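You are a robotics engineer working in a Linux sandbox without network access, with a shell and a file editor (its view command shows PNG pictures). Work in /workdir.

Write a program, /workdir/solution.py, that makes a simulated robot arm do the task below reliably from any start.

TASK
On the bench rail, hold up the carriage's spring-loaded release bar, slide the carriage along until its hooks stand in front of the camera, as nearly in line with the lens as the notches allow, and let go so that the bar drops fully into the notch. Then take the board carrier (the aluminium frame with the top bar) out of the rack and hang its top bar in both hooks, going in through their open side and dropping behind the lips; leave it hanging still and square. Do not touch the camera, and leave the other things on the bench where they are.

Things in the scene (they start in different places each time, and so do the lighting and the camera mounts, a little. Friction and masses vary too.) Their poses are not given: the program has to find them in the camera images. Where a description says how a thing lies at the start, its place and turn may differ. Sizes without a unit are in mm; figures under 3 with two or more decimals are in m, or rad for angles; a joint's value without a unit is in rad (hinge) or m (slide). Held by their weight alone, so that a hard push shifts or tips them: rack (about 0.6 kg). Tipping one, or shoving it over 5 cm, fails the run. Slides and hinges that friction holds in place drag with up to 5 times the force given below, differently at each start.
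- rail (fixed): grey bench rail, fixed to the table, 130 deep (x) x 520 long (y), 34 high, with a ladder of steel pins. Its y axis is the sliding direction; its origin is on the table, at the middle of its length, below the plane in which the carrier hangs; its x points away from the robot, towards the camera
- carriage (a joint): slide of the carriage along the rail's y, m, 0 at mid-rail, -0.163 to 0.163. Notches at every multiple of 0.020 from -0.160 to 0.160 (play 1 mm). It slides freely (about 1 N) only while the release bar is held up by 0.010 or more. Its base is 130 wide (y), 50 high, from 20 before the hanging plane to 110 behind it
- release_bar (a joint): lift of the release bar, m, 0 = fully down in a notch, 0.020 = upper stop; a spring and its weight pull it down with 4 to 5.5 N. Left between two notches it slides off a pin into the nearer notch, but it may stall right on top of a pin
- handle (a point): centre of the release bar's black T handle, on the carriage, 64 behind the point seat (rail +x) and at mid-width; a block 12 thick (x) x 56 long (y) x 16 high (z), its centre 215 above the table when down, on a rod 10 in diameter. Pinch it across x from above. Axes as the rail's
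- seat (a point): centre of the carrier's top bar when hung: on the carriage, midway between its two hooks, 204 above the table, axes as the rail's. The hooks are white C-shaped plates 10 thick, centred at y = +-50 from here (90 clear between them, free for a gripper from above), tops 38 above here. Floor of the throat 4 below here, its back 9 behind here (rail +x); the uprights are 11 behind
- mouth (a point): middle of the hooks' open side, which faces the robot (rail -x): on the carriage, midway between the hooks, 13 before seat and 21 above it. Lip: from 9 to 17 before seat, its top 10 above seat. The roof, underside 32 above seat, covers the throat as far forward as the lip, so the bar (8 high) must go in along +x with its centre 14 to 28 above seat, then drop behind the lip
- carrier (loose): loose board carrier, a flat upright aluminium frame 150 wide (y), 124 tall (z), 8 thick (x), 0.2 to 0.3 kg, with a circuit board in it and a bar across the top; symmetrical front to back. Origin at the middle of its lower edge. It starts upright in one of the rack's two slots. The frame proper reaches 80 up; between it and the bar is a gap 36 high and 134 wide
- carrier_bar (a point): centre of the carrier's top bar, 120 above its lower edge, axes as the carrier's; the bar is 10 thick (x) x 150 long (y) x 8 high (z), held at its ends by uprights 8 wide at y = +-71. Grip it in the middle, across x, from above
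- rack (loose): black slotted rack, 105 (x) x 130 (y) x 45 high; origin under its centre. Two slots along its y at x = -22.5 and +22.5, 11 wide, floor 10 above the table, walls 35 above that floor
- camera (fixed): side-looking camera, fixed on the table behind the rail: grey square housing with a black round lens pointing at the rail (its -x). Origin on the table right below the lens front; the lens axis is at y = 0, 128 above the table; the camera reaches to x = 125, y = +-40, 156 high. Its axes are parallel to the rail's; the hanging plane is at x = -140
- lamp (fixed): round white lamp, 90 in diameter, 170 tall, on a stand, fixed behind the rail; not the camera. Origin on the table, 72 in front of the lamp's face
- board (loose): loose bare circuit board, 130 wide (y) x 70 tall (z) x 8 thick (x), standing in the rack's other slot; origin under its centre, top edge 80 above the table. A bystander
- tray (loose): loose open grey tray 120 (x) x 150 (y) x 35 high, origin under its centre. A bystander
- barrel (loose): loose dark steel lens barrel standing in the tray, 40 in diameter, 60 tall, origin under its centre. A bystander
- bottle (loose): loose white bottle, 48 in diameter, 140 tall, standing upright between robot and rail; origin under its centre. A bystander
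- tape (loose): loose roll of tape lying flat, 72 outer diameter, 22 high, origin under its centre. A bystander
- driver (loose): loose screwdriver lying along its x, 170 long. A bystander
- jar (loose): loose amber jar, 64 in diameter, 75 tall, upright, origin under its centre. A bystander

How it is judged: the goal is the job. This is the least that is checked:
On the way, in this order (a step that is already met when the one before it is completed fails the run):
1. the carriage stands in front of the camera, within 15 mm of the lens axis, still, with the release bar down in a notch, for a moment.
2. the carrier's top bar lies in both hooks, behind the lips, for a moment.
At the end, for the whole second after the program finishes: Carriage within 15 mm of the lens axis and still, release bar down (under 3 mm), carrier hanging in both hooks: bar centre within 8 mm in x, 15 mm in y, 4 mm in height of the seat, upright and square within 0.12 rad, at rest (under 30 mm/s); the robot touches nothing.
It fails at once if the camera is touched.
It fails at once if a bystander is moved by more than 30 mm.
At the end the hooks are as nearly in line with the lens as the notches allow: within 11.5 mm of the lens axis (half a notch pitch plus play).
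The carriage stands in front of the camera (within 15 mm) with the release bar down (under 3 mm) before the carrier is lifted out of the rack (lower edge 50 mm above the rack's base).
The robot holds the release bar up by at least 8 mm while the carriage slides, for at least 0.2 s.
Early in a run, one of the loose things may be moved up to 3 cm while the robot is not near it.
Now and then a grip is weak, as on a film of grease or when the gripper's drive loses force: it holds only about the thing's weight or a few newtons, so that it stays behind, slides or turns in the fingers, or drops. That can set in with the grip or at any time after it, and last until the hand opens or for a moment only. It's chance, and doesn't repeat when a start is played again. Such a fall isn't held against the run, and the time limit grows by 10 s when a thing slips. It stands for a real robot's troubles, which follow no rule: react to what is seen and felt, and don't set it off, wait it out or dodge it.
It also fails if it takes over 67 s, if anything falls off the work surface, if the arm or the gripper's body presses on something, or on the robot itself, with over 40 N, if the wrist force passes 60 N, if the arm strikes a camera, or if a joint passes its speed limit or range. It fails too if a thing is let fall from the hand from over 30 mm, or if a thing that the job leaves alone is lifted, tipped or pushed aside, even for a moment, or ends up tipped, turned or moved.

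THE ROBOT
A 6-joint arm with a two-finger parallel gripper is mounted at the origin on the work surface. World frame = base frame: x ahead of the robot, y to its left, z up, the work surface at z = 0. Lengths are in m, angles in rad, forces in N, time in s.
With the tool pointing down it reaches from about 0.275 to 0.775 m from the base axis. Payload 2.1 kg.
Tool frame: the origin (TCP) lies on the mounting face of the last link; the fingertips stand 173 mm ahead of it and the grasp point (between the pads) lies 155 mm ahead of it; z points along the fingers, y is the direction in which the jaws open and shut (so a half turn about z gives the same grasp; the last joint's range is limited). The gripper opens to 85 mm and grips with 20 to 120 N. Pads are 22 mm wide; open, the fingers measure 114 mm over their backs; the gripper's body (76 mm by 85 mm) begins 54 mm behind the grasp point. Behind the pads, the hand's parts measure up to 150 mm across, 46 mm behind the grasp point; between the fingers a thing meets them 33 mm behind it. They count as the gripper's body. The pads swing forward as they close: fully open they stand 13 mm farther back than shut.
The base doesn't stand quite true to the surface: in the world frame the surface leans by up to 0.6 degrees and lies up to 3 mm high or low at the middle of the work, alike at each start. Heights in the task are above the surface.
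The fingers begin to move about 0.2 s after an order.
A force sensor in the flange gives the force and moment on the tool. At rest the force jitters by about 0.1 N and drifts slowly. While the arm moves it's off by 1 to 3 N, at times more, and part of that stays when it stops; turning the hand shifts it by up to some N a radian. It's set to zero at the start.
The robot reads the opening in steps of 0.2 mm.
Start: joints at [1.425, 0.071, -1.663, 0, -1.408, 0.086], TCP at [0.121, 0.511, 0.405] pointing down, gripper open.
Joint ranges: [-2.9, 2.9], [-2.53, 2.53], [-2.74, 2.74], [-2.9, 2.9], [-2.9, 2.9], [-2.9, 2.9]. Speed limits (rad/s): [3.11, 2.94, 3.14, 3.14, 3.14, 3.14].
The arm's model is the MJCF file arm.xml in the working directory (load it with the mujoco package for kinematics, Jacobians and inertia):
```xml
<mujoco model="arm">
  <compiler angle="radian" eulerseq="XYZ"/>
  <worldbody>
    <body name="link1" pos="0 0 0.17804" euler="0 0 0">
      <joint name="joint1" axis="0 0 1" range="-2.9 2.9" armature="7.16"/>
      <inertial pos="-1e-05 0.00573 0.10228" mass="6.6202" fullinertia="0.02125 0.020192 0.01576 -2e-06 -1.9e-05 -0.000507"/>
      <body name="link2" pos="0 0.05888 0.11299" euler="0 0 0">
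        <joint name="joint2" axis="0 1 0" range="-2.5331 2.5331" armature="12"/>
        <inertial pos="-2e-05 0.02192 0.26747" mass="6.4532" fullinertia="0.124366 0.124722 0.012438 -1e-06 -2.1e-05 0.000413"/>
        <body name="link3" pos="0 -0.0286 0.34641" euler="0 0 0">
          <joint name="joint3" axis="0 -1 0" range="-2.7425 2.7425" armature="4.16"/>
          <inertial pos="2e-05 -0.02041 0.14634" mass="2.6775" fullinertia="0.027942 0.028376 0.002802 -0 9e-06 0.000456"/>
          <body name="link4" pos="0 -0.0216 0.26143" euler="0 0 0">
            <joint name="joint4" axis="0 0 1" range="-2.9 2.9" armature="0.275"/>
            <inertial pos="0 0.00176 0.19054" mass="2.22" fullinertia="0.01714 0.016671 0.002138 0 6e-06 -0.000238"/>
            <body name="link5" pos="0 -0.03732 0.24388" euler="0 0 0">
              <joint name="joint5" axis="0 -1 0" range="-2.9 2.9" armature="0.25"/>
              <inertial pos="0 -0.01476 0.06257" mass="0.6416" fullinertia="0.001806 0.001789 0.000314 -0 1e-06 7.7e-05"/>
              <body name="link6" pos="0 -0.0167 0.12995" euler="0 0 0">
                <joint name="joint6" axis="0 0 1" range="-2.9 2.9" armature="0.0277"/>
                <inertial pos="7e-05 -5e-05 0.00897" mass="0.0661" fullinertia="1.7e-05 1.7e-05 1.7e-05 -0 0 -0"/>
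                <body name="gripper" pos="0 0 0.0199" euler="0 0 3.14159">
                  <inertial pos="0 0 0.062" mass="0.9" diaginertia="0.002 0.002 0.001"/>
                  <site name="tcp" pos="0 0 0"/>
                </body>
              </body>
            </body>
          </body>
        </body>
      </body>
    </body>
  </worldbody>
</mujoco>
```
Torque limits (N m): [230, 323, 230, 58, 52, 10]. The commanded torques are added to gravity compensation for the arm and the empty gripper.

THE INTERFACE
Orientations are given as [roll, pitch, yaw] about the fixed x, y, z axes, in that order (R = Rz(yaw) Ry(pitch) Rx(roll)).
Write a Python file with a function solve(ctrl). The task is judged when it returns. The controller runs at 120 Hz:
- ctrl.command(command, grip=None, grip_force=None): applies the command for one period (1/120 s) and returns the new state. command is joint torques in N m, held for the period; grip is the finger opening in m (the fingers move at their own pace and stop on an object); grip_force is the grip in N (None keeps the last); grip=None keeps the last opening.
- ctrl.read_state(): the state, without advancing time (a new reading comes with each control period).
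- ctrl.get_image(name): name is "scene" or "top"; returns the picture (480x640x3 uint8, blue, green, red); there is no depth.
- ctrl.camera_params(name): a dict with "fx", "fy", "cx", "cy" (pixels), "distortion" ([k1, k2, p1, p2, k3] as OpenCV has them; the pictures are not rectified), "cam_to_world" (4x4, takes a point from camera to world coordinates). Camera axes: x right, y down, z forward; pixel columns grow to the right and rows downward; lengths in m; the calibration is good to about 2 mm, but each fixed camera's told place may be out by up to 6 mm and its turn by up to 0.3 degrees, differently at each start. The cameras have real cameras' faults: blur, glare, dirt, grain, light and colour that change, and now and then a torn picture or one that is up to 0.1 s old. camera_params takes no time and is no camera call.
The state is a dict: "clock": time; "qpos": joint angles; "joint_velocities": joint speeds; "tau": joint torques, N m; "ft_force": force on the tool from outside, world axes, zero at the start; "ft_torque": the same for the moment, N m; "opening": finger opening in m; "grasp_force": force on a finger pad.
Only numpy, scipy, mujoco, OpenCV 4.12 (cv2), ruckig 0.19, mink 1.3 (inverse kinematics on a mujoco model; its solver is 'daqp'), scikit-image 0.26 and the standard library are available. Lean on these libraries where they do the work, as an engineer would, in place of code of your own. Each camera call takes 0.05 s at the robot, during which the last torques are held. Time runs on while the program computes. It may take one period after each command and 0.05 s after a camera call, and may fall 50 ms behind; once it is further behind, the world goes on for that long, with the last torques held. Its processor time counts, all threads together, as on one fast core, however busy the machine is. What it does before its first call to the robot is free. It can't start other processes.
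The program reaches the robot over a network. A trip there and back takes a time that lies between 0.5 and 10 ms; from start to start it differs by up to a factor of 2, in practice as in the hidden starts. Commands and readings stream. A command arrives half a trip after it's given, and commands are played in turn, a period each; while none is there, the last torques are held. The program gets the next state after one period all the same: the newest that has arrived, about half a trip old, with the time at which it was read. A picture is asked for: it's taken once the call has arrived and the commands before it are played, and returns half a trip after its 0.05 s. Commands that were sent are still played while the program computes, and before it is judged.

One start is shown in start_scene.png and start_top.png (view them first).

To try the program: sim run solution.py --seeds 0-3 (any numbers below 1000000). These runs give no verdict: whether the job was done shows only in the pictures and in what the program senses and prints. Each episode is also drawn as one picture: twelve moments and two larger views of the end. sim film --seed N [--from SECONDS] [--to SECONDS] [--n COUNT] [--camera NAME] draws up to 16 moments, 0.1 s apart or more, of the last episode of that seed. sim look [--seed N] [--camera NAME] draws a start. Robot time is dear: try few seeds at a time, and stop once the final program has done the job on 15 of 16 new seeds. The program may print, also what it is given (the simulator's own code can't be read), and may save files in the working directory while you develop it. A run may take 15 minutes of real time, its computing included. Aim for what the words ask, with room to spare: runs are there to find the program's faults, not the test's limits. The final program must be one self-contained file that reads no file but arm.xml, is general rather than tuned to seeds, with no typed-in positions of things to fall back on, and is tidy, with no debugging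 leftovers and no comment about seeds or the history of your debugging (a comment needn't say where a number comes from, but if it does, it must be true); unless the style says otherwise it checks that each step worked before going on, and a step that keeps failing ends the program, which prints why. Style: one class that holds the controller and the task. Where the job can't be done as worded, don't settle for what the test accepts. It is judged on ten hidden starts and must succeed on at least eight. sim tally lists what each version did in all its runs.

```bash
cd /workdir; ls -la; cat arm.xml | head -5; sim --help; nproc; python -V
```

View /workdir/start_scene.png

View /workdir/start_top.png

```text
total 920
drwxr-xr-x  3 agent agent   4096 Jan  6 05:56 .
drwxr-xr-x 23 root  root    4096 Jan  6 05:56 ..
-rw-r--r--  1 agent agent   2069 Jan  1  1970 arm.xml
drwxr-xr-x  2 agent agent   4096 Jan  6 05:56 pics
-rw-r--r--  1 agent agent 378863 Jan  1  1970 start_scene.png
-rw-r--r--  1 agent agent 541295 Jan  1  1970 start_top.png
<mujoco model="arm">
  <compiler angle="radian" eulerseq="XYZ"/>
  <worldbody>
    <body name="link1" pos="0 0 0.17804" euler="0 0 0">
      <joint name="joint1" axis="0 0 1" range="-2.9 2.9" armature="7.16"/>
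usage: sim [-h] {run,look,film,tally} ...

positional arguments:
  {run,look,film,tally}

options:
  -h, --help            show this help message and exit
4
Python 3.13.15
```

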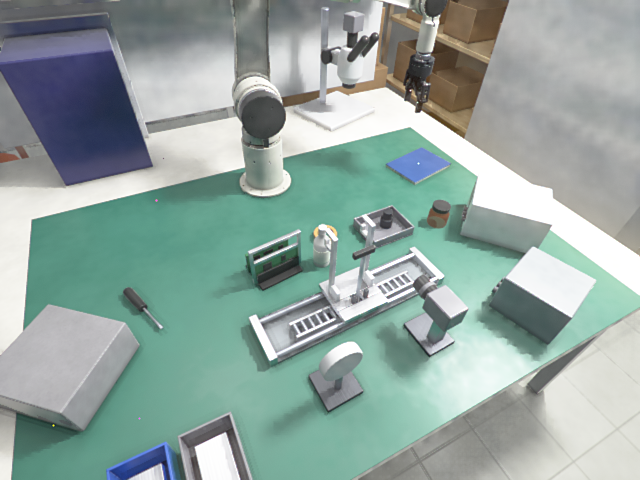

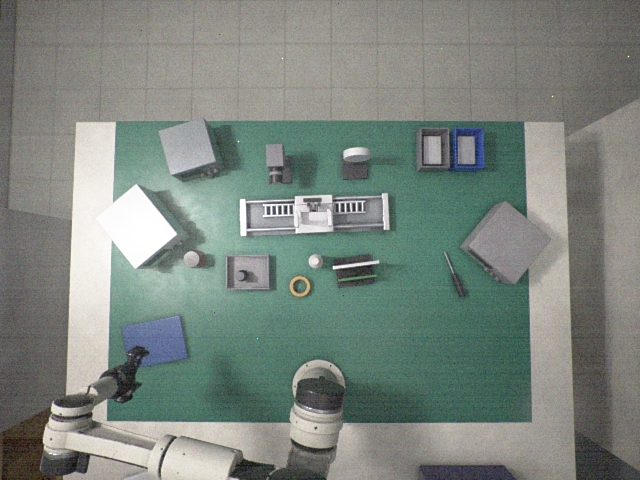

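```bash
cd /workdir; for c in run look film tally; do sim $c --help; done; ls pics; sim tally; python -c "import matplotlib; print('mpl')"; pip list 2>/dev/null
```

```bash
cd /workdir; python -c "
import cv2
a=cv2.imread('start_scene.png');b=cv2.imread('start_top.png')
cv2.imwrite('/tmp/a.png',cv2.resize(a[190:420,220:490],None,fx=5,fy=5,interpolation=cv2.INTER_CUBIC))
cv2.imwrite('/tmp/b.png',cv2.resize(b[130:310,210:410],None,fx=6,fy=6,interpolation=cv2.INTER_CUBIC))
"
```

View /tmp/a.png

View /tmp/b.png

```text
usage: sim run [-h] [--seeds SEEDS] [--film] program

positional arguments:
  program

options:
  -h, --help     show this help message and exit
  --seeds SEEDS
  --film
usage: sim look [-h] [--seed SEED] [--camera CAMERA]

options:
  -h, --help       show this help message and exit
  --seed SEED
  --camera CAMERA
usage: sim film [-h] [--seed SEED] [--from START] [--to STOP] [--n N]
                [--camera CAMERA]

options:
  -h, --help       show this help message and exit
  --seed SEED
  --from START
  --to STOP
  --n N
  --camera CAMERA
usage: sim tally [-h] [program]

positional arguments:
  program

options:
  -h, --help  show this help message and exit
no runs yet
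Traceback (most recent call last):
  File "<string>", line 1, in <module>
    import matplotlib; print('mpl')
    ^^^^^^^^^^^^^^^^^
ModuleNotFoundError: No module named 'matplotlib'
```

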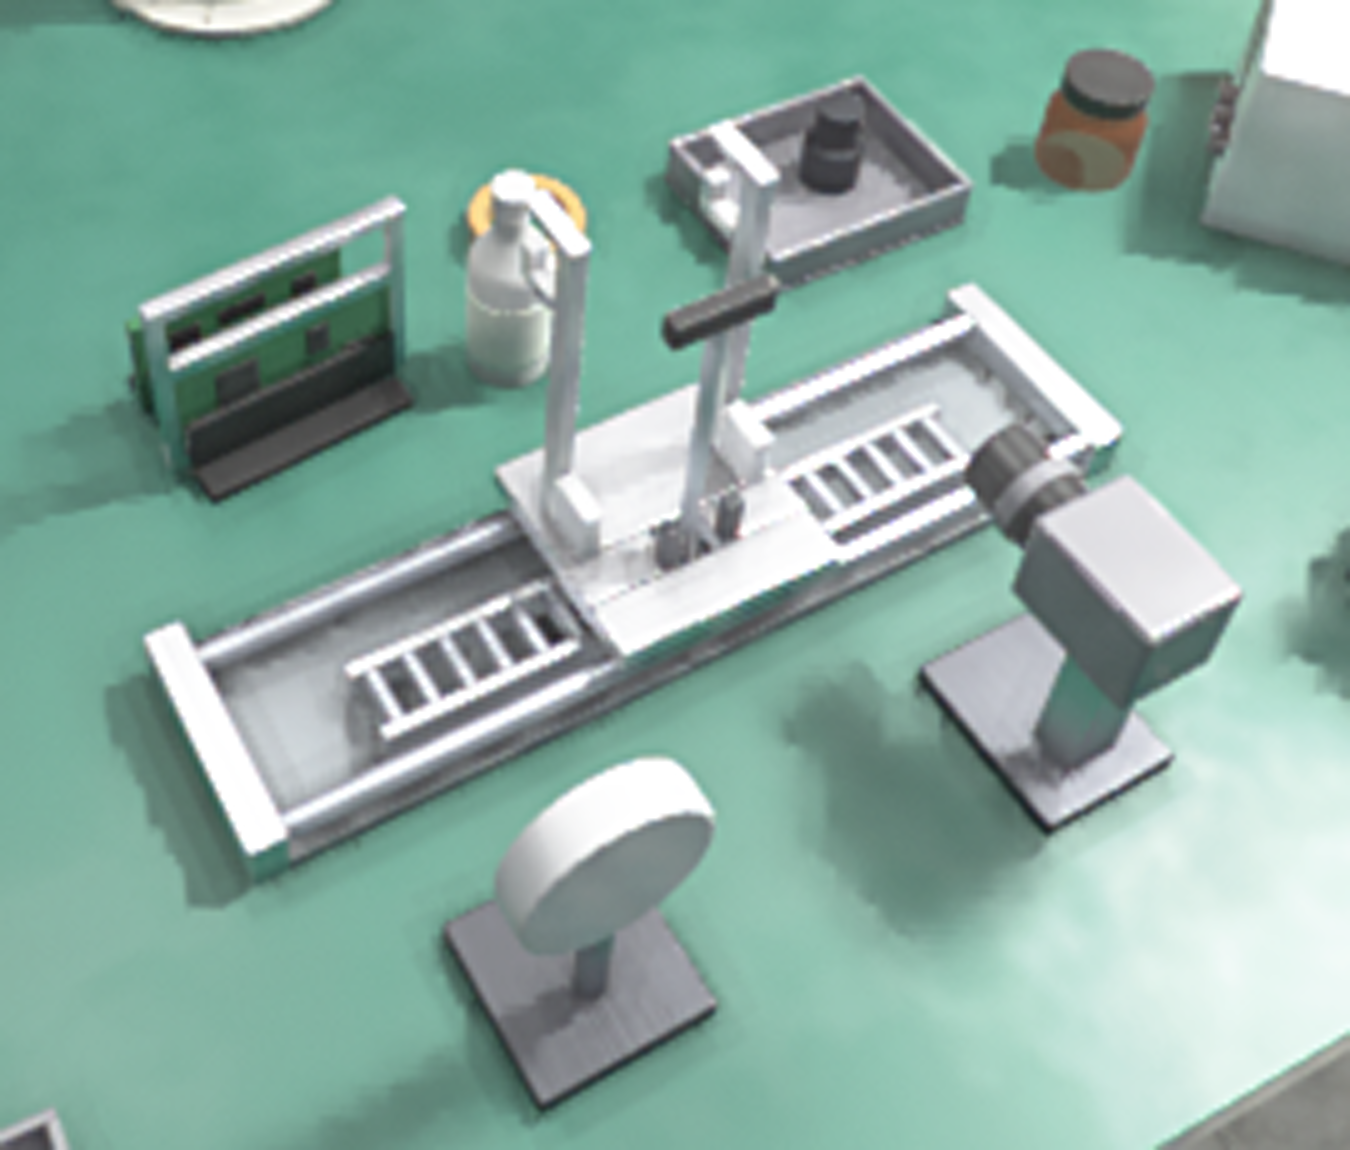

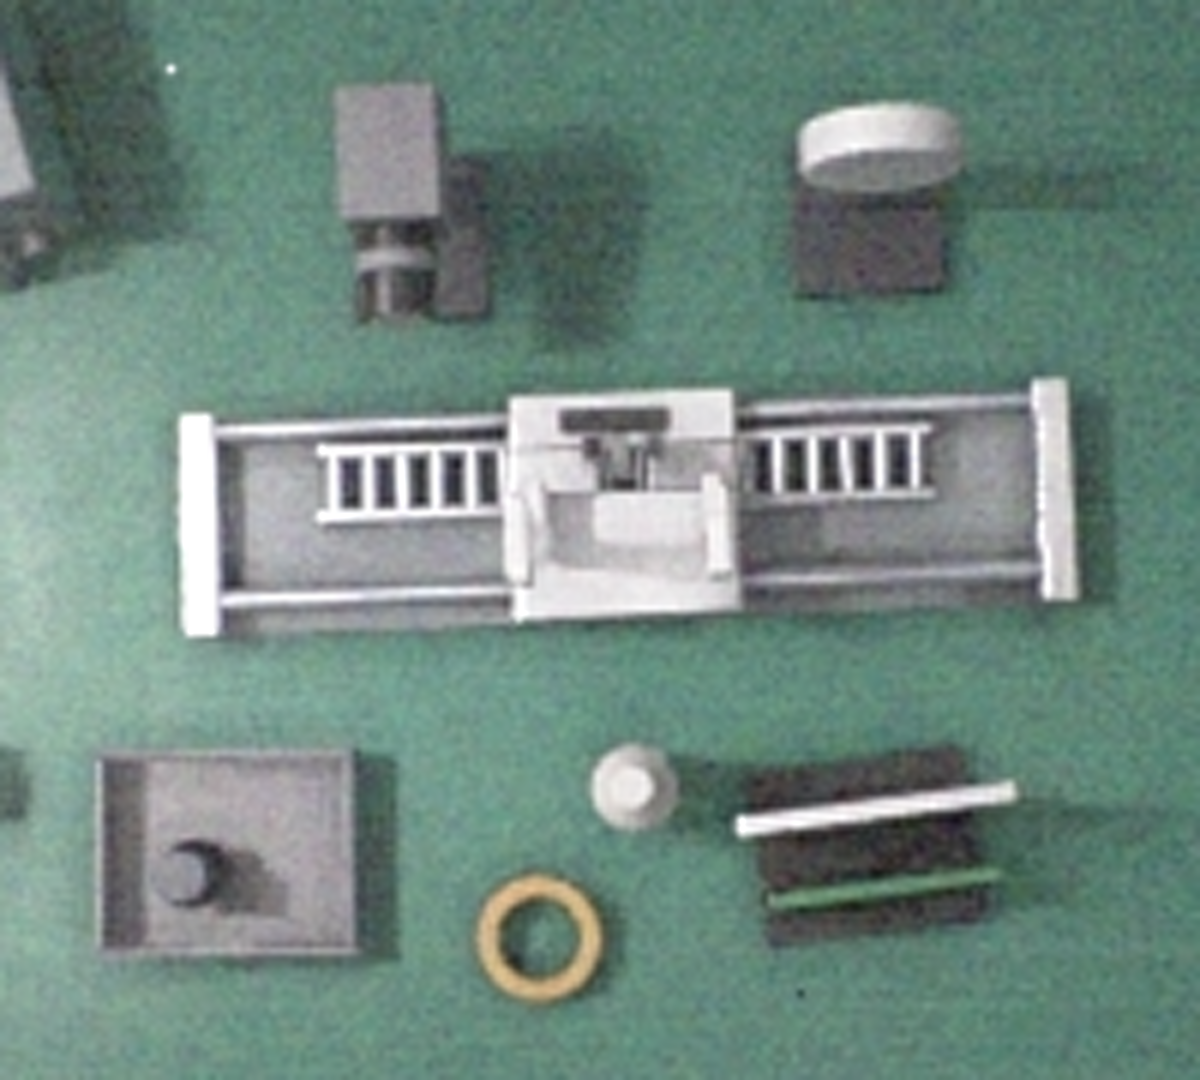

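```bash
cd /workdir; mkdir -p data; cat > cap.py <<'E'
import numpy as np, pickle, time, os, hashlib
def solve(ctrl):
    d={'p':{n:ctrl.camera_params(n) for n in('scene','top')},'s':ctrl.read_state()}
    d['im']={'scene':[],'top':[]}
    for i in range(4):
        for n in('scene','top'):
            d['im'][n].append(ctrl.get_image(n))
    s=ctrl.command(np.zeros(6))
    k=len(os.listdir('/workdir/data'))
    name='/workdir/data/%02d_%s.pkl'%(k,hashlib.md5(d['im']['top'][0].tobytes()).hexdigest()[:4])
    pickle.dump(d,open(name,'wb'))
    print(name); print(d['p']); print(s)
E
time sim run cap.py --seeds 0-1; ls data pics; sim look --seed 2
```

```text
seed 0: ran (1.72 s)
  peaks (forces smoothed over 0.04 s; joint_speed as a share of its limit): {'wrist_N': 0.02, 'joint_speed': 0.0}
  printed:
    /workdir/data/00_d7d5.pkl
    {'scene': {'fx': 367.67999999999995, 'fy': 367.67999999999995, 'cx': 319.5, 'cy': 239.5, 'distortion': array([0., 0., 0., 0., 0.]), 'cam_to_world': array([[ 0.47665004,  0.65081527, -0.59096888,  1.04209538],
           [ 0.87906343, -0.34733808,  0.32650229, -0.31836469],
           [ 0.00722668, -0.67512646, -0.73766662,  0.83216862],
           [ 0.        ,  0.        ,  0.        ,  1.        ]])}, 'top': {'fx': 390.7, 'fy': 390.15, 'cx': 324.14, 'cy': 242.49, 'distortion': array([-0.05513,  0.06234, -0.00062,  0.00087, -0.02063]), 'cam_to_world': array([[-7.36072009e-03, -9.97504450e-01,  7.02188895e-02,
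             4.13812005e-01],
           [-9.99972869e-01,  7.32266501e-03, -7.99349874e-04,
            -2.53530317e-02],
           [ 2.83165651e-04, -7.02228682e-02, -9.97531287e-01,
             1.37623291e+00],
           [ 0.00000000e+00,  0.00000000e+00,  0.00000000e+00,
             1.00000000e+00]])}}
    {'clock': 0.4167, 'qpos': array([ 1.42551745e+00,  7.09493884e-02, -1.66374826e+00,  5.09050993e-05,
           -1.40768611e+00,  8.64892921e-02]), 'joint_velocities': array([-5.77859549e-04,  1.34182439e-04, -3.17041530e-05,  3.15059740e-04,
           -7.90962562e-05,  1.33502104e-04]), 'tau': array([ 1.09554085e-01, -2.42034991e+01,  2.13417809e+01, -7.66097205e-01,
           -2.00418301e-02,  2.51073671e-02]), 'ft_force': array([-0.23445475,  0.0150899 , -0.08491924]), 'ft_torque': array([0.00190917, 0.00353615, 0.00721546]), 'grasp_force': 0.0, 'opening': 0.08547}
seed 1: ran (1.72 s)
  peaks (forces smoothed over 0.04 s; joint_speed as a share of its limit): {'wrist_N': 0.02, 'joint_speed': 0.0}
  printed:
    /workdir/data/01_2f10.pkl
    {'scene': {'fx': 367.67999999999995, 'fy': 367.67999999999995, 'cx': 319.5, 'cy': 239.5, 'distortion': array([0., 0., 0., 0., 0.]), 'cam_to_world': array([[ 0.50776512,  0.61730348, -0.60092512,  1.04507793],
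           [ 0.86141875, -0.35449222,  0.36372105, -0.33971945],
           [ 0.01150299, -0.70233303, -0.71175558,  0.7937754 ],
           [ 0.        ,  0.        ,  0.        ,  1.        ]])}, 'top': {'fx': 390.7, 'fy': 390.15, 'cx': 324.14, 'cy': 242.49, 'distortion': array([-0.05513,  0.06234, -0.00062,  0.00087, -0.02063]), 'cam_to_world': array([[-0.02013346, -0.99664381,  0.07934577,  0.39620239],
           [-0.9997885 ,  0.02040271,  0.00258395, -0.0148128 ],
           [-0.00419415, -0.07927697, -0.99684381,  1.39722202],
           [ 0.        ,  0.        ,  0.        ,  1.        ]])}}
    {'clock': 0.4167, 'qpos': array([ 1.42550876e+00,  7.09440676e-02, -1.66373371e+00,  8.35296232e-05,
           -1.40769223e+00,  8.64806487e-02]), 'joint_velocities': array([ 7.24541899e-05, -2.09899780e-04,  7.20014235e-05, -6.36218229e-04,
           -1.84525898e-04,  1.72999608e-04]), 'tau': array([ 1.15896369e-01, -2.41928827e+01,  2.13353408e+01, -7.98173010e-01,
           -4.53093481e-03,  1.04733212e-02]), 'ft_force': array([ 0.36999504,  0.36565499, -0.22559271]), 'ft_torque': array([ 3.70675103e-03, -2.07843031e-03, -6.35379784e-05]), 'grasp_force': 0.0, 'opening': 0.08547}
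seed 0 drawn, picture: /workdir/pics/film_2_0.png
seed 1 drawn, picture: /workdir/pics/film_2_1.png
2 run
data:
00_d7d5.pkl
01_2f10.pkl

pics:
film_2_0.png
film_2_1.png
picture: /workdir/pics/look_1.png

real	0m11.673s
user	0m0.050s
sys	0m0.004s
```

```bash
cd /workdir; sed -i 's/; print(d\[.p.\]); print(s)//' cap.py; sim run cap.py --seeds 2-15 | grep data; python -c "
import pickle,glob,cv2,numpy as np
D=[pickle.load(open(f,'rb')) for f in sorted(glob.glob('data/*.pkl'))]
for n,sl in (('top',np.s_[100:380,130:510]),('scene',np.s_[140:440,160:540])):
  t=[d['im'][n][0][sl] for d in D]
  cv2.imwrite('/tmp/%s.png'%n,np.vstack([np.hstack(t[i:i+4]) for i in range(0,16,4)]))
"
```

View /tmp/top.png

View /tmp/scene.png

View /workdir/pics/film_2_0.png

```text
    /workdir/data/02_a182.pkl
    /workdir/data/04_079d.pkl
    /workdir/data/03_a047.pkl
    /workdir/data/05_e368.pkl
    /workdir/data/06_1526.pkl
    /workdir/data/07_f9f6.pkl
    /workdir/data/09_a7df.pkl
    /workdir/data/08_5ffc.pkl
    /workdir/data/10_9683.pkl
    /workdir/data/12_2bc6.pkl
    /workdir/data/11_66c3.pkl
    /workdir/data/13_80cf.pkl
    /workdir/data/14_96f5.pkl
    /workdir/data/15_7d0b.pkl
```

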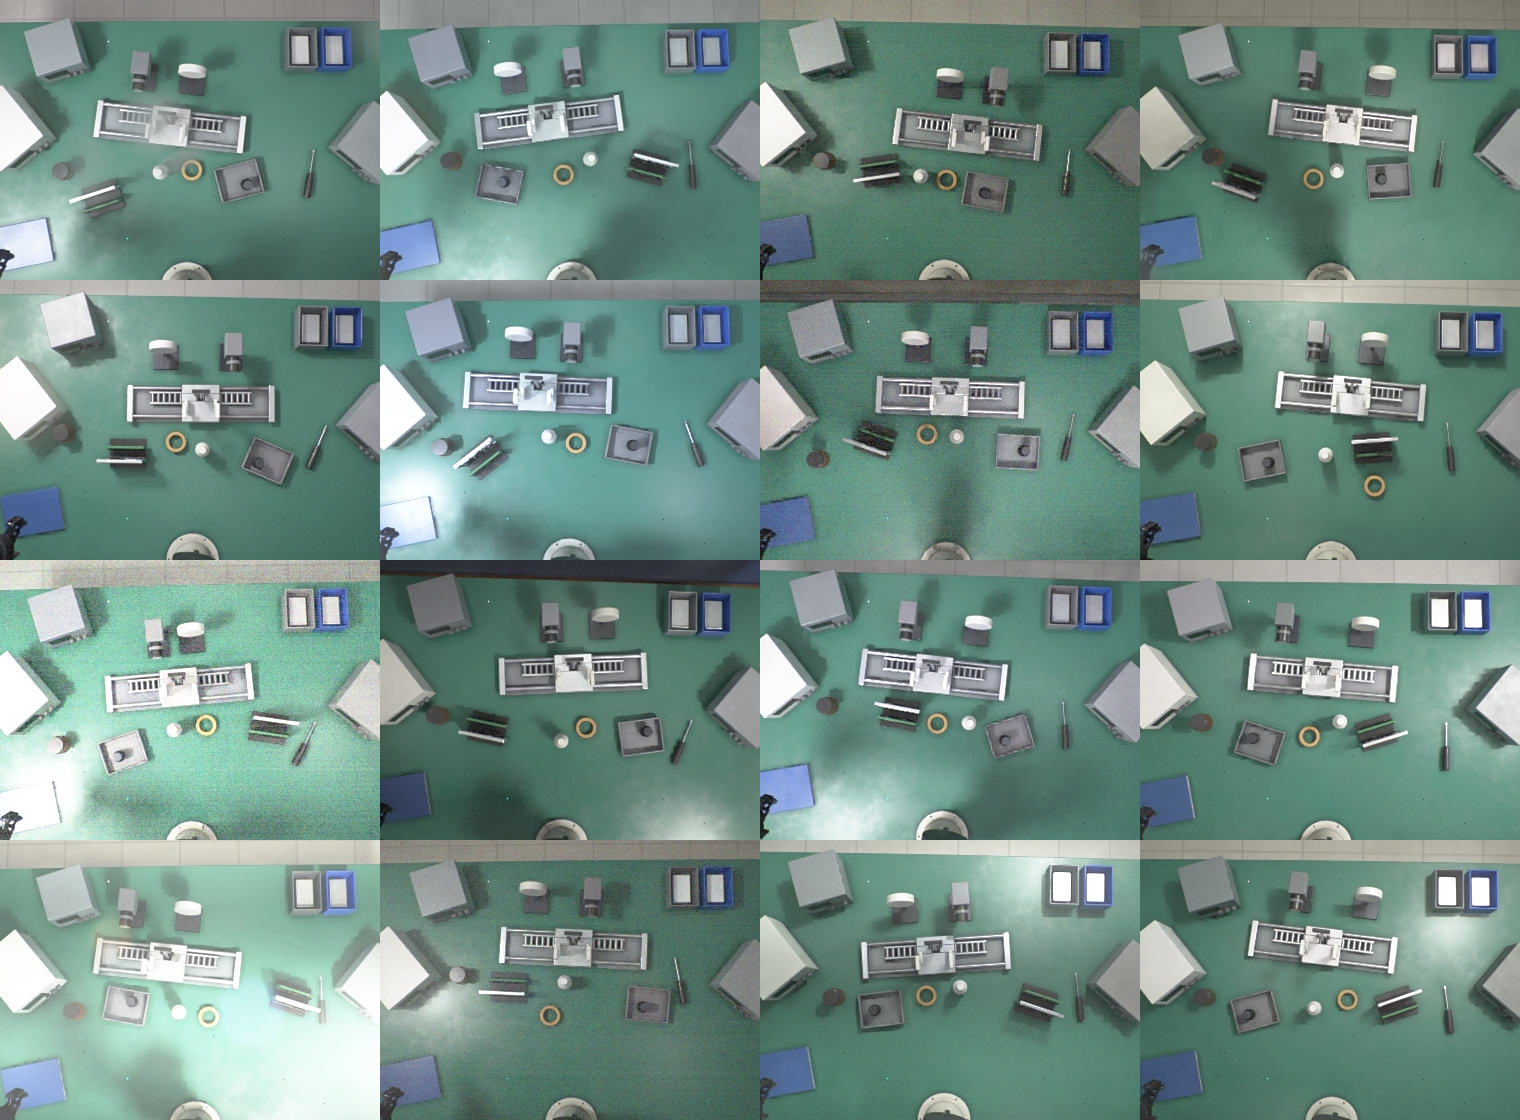

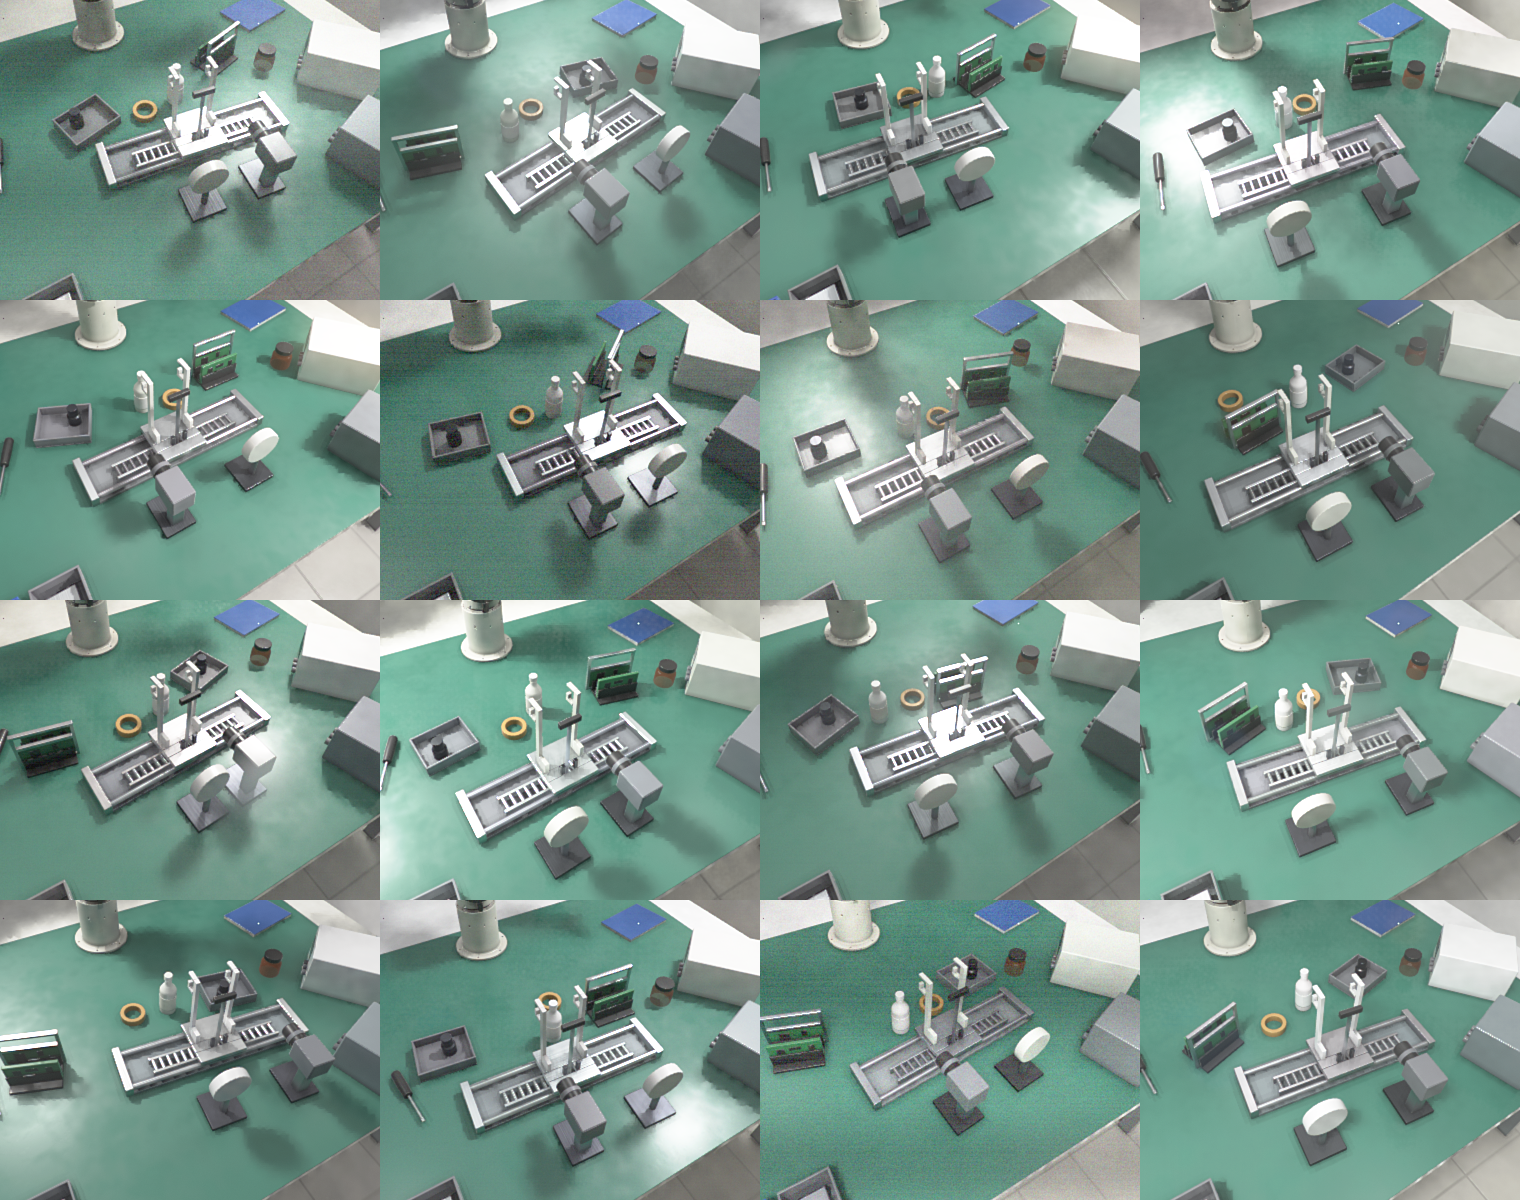

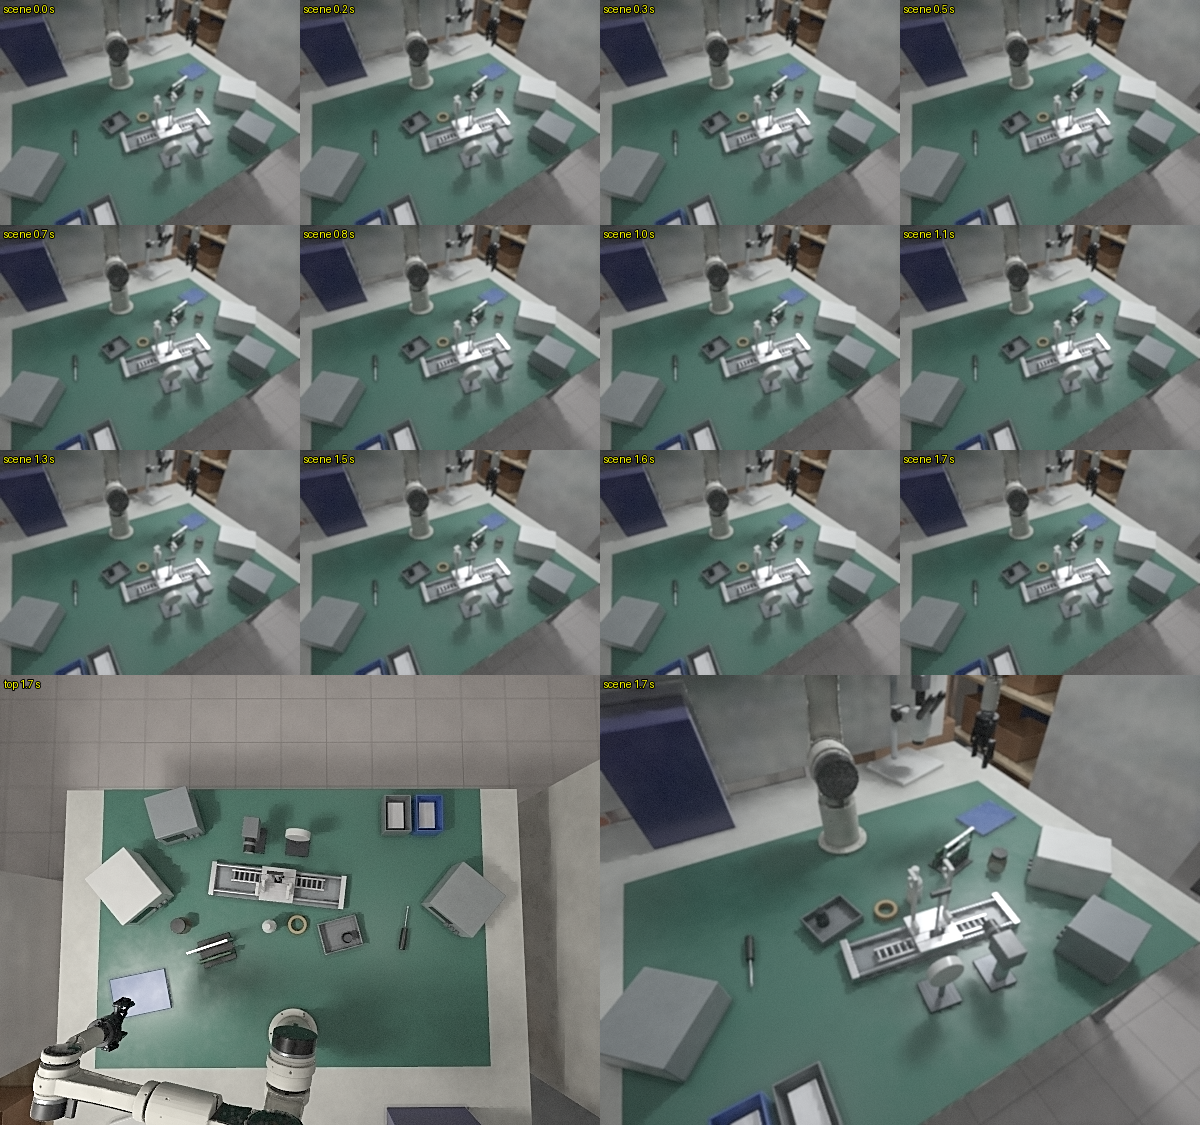

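```bash
cd /workdir; python -c "
import cv2;print(cv2.imread('pics/look_1.png').shape)"; sim look --seed 2 --camera side; python -c "
import pickle,glob,cv2,numpy as np
D=[pickle.load(open(f,'rb')) for f in sorted(glob.glob('data/*.pkl'))]
for k,d in enumerate(D):
  for n in ('top','scene'):
    a=np.array(d['im'][n]).astype(float);m=np.median(a,0)
    sh=[np.round(cv2.phaseCorrelate(m.mean(2),x.mean(2))[0],2) for x in a]
    print(k,n,np.round([x.mean() for x in a],1),np.round([np.abs(x-m).mean() for x in a],1),np.abs(sh).max(), np.round(d['p'][n]['cam_to_world'][:3,3],3))
m=np.mean(D[9]['im']['scene'],0).astype('uint8')
cv2.imwrite('/tmp/a.png',cv2.resize(m[170:430,230:500],None,fx=5,fy=5,interpolation=cv2.INTER_CUBIC))
m=np.mean(D[4]['im']['scene'],0).astype('uint8')
cv2.imwrite('/tmp/b.png',cv2.resize(m[130:390,200:470],None,fx=5,fy=5,interpolation=cv2.INTER_CUBIC))
"
```

View /tmp/a.png

View /tmp/b.png

```text
(480, 640, 3)
0 top [135.2 136.5 134.3 135.2] [0.5 1.3 1.  0.5] 0.0 [ 0.414 -0.025  1.376]
0 scene [136.3 136.5 130.  139.9] [7.3 5.6 7.  9. ] 0.01 [ 1.042 -0.318  0.832]
1 top [142.1 142.2 143.5 142.1] [0.5 0.5 1.2 0.5] 0.0 [ 0.396 -0.015  1.397]
1 scene [138.5 137.  137.4 136. ] [2.3 1.5 1.4 2.5] 0.01 [ 1.045 -0.34   0.794]
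2 top [113.8 114.4 115.1 115.5] [3.2 2.6 2.7 3.1] 0.01 [0.408 0.002 1.403]
2 scene [145.2 146.7 148.7 145.2] [1.8 1.  2.1 2.2] 0.0 [ 1.061 -0.312  0.818]
3 top [115.7 117.3 117.8 118.2] [3.8 2.2 2.3 3.5] 0.0 [ 0.397 -0.028  1.401]
3 scene [151.4 150.6 155.2 149.6] [4.  2.9 3.6 4.9] 0.01 [ 1.058 -0.303  0.819]
4 top [127.1 127.4 126.8 127.1] [0.9 0.9 0.9 0.9] 0.01 [ 0.421 -0.015  1.404]
4 scene [150.4 150.9 151.  160.4] [2.  1.1 1.8 8.7] 0.0 [ 1.061 -0.328  0.819]
5 top [149.8 151.4 150.2 150. ] [0.6 1.2 0.4 0.5] 0.01 [ 0.406 -0.003  1.388]
5 scene [117.6 125.7 132.  126.9] [9.1 4.1 7.4 4.3] 0.01 [ 1.048 -0.331  0.818]
6 top [126.4 124.6 125.3 123.5] [4.5 3.5 3.5 4.2] 0.01 [ 0.433 -0.029  1.391]
6 scene [139.1 139.1 139.1 150.1] [2.5 2.4 2.5 9.8] 0.01 [ 1.044 -0.324  0.825]
7 top [130.2 131.9 131.5 132.2] [1.4 0.7 0.6 0.9] 0.01 [ 0.393 -0.024  1.381]
7 scene [128.4 131.3 131.3 131.5] [2.6 0.7 0.5 0.8] 0.01 [ 1.037 -0.335  0.793]
8 top [179.7 178.1 178.2 177.4] [4.5 4.3 4.3 4.4] 0.02 [ 0.407 -0.016  1.402]
8 scene [130.  109.9 132.  131.9] [ 1.  20.6  1.6  1.5] 0.02 [ 1.05  -0.311  0.805]
9 top [98.8 98.6 96.9 96. ] [4.5 3.  2.9 4.7] 0.01 [ 0.428 -0.006  1.393]
9 scene [152.6 162.4 120.2 152.6] [ 0.3  9.7 32.4  0.3] 0.05 [ 1.076 -0.319  0.793]
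10 top [140.8 140.3 140.9 140.9] [0.9 1.  0.9 0.9] 0.01 [ 0.433 -0.025  1.408]
10 scene [132.5 132.5 132.4 132.5] [0.8 0.8 0.8 0.8] 0.0 [ 1.045 -0.313  0.816]
11 top [134.2 136.  136.6 136. ] [1.8 0.9 1.2 0.9] 0.01 [ 0.416 -0.008  1.391]
11 scene [161.9 154.1 153.9 160.1] [4.7 3.1 3.3 2.9] 0.01 [ 1.049 -0.313  0.828]
12 top [191.4 186.5 186.6 191.1] [15.4 10.2  9.9 15.6] 0.03 [ 0.403 -0.023  1.408]
12 scene [132.9 132.9 159.7 114.3] [ 0.3  0.3 26.8 18.5] 0.04 [ 1.037 -0.302  0.817]
13 top [111.4 110.7 111.4 110.6] [2.6 2.6 2.6 2.6] 0.01 [ 0.43  -0.018  1.404]
13 scene [135.7 135.8 135.9 136. ] [0.9 0.9 0.9 0.9] 0.01 [ 1.066 -0.317  0.822]
14 top [127.3 129.2 133.1 134.8] [12.2  7.1  7.6 11.3] 0.03 [ 0.427 -0.015  1.395]
14 scene [147.1 148.4 151.4 152.8] [14.   9.2  9.4 13.6] 0.02 [ 1.061 -0.329  0.811]
15 top [125.7 125.  127.2 125.7] [0.7 1.1 1.5 0.7] 0.01 [ 0.404 -0.011  1.403]
15 scene [154.9 134.  133.6 133.3] [20.4  1.4  1.1  1.7] 0.01 [ 1.044 -0.343  0.804]
refused: cameras: scene, top
```

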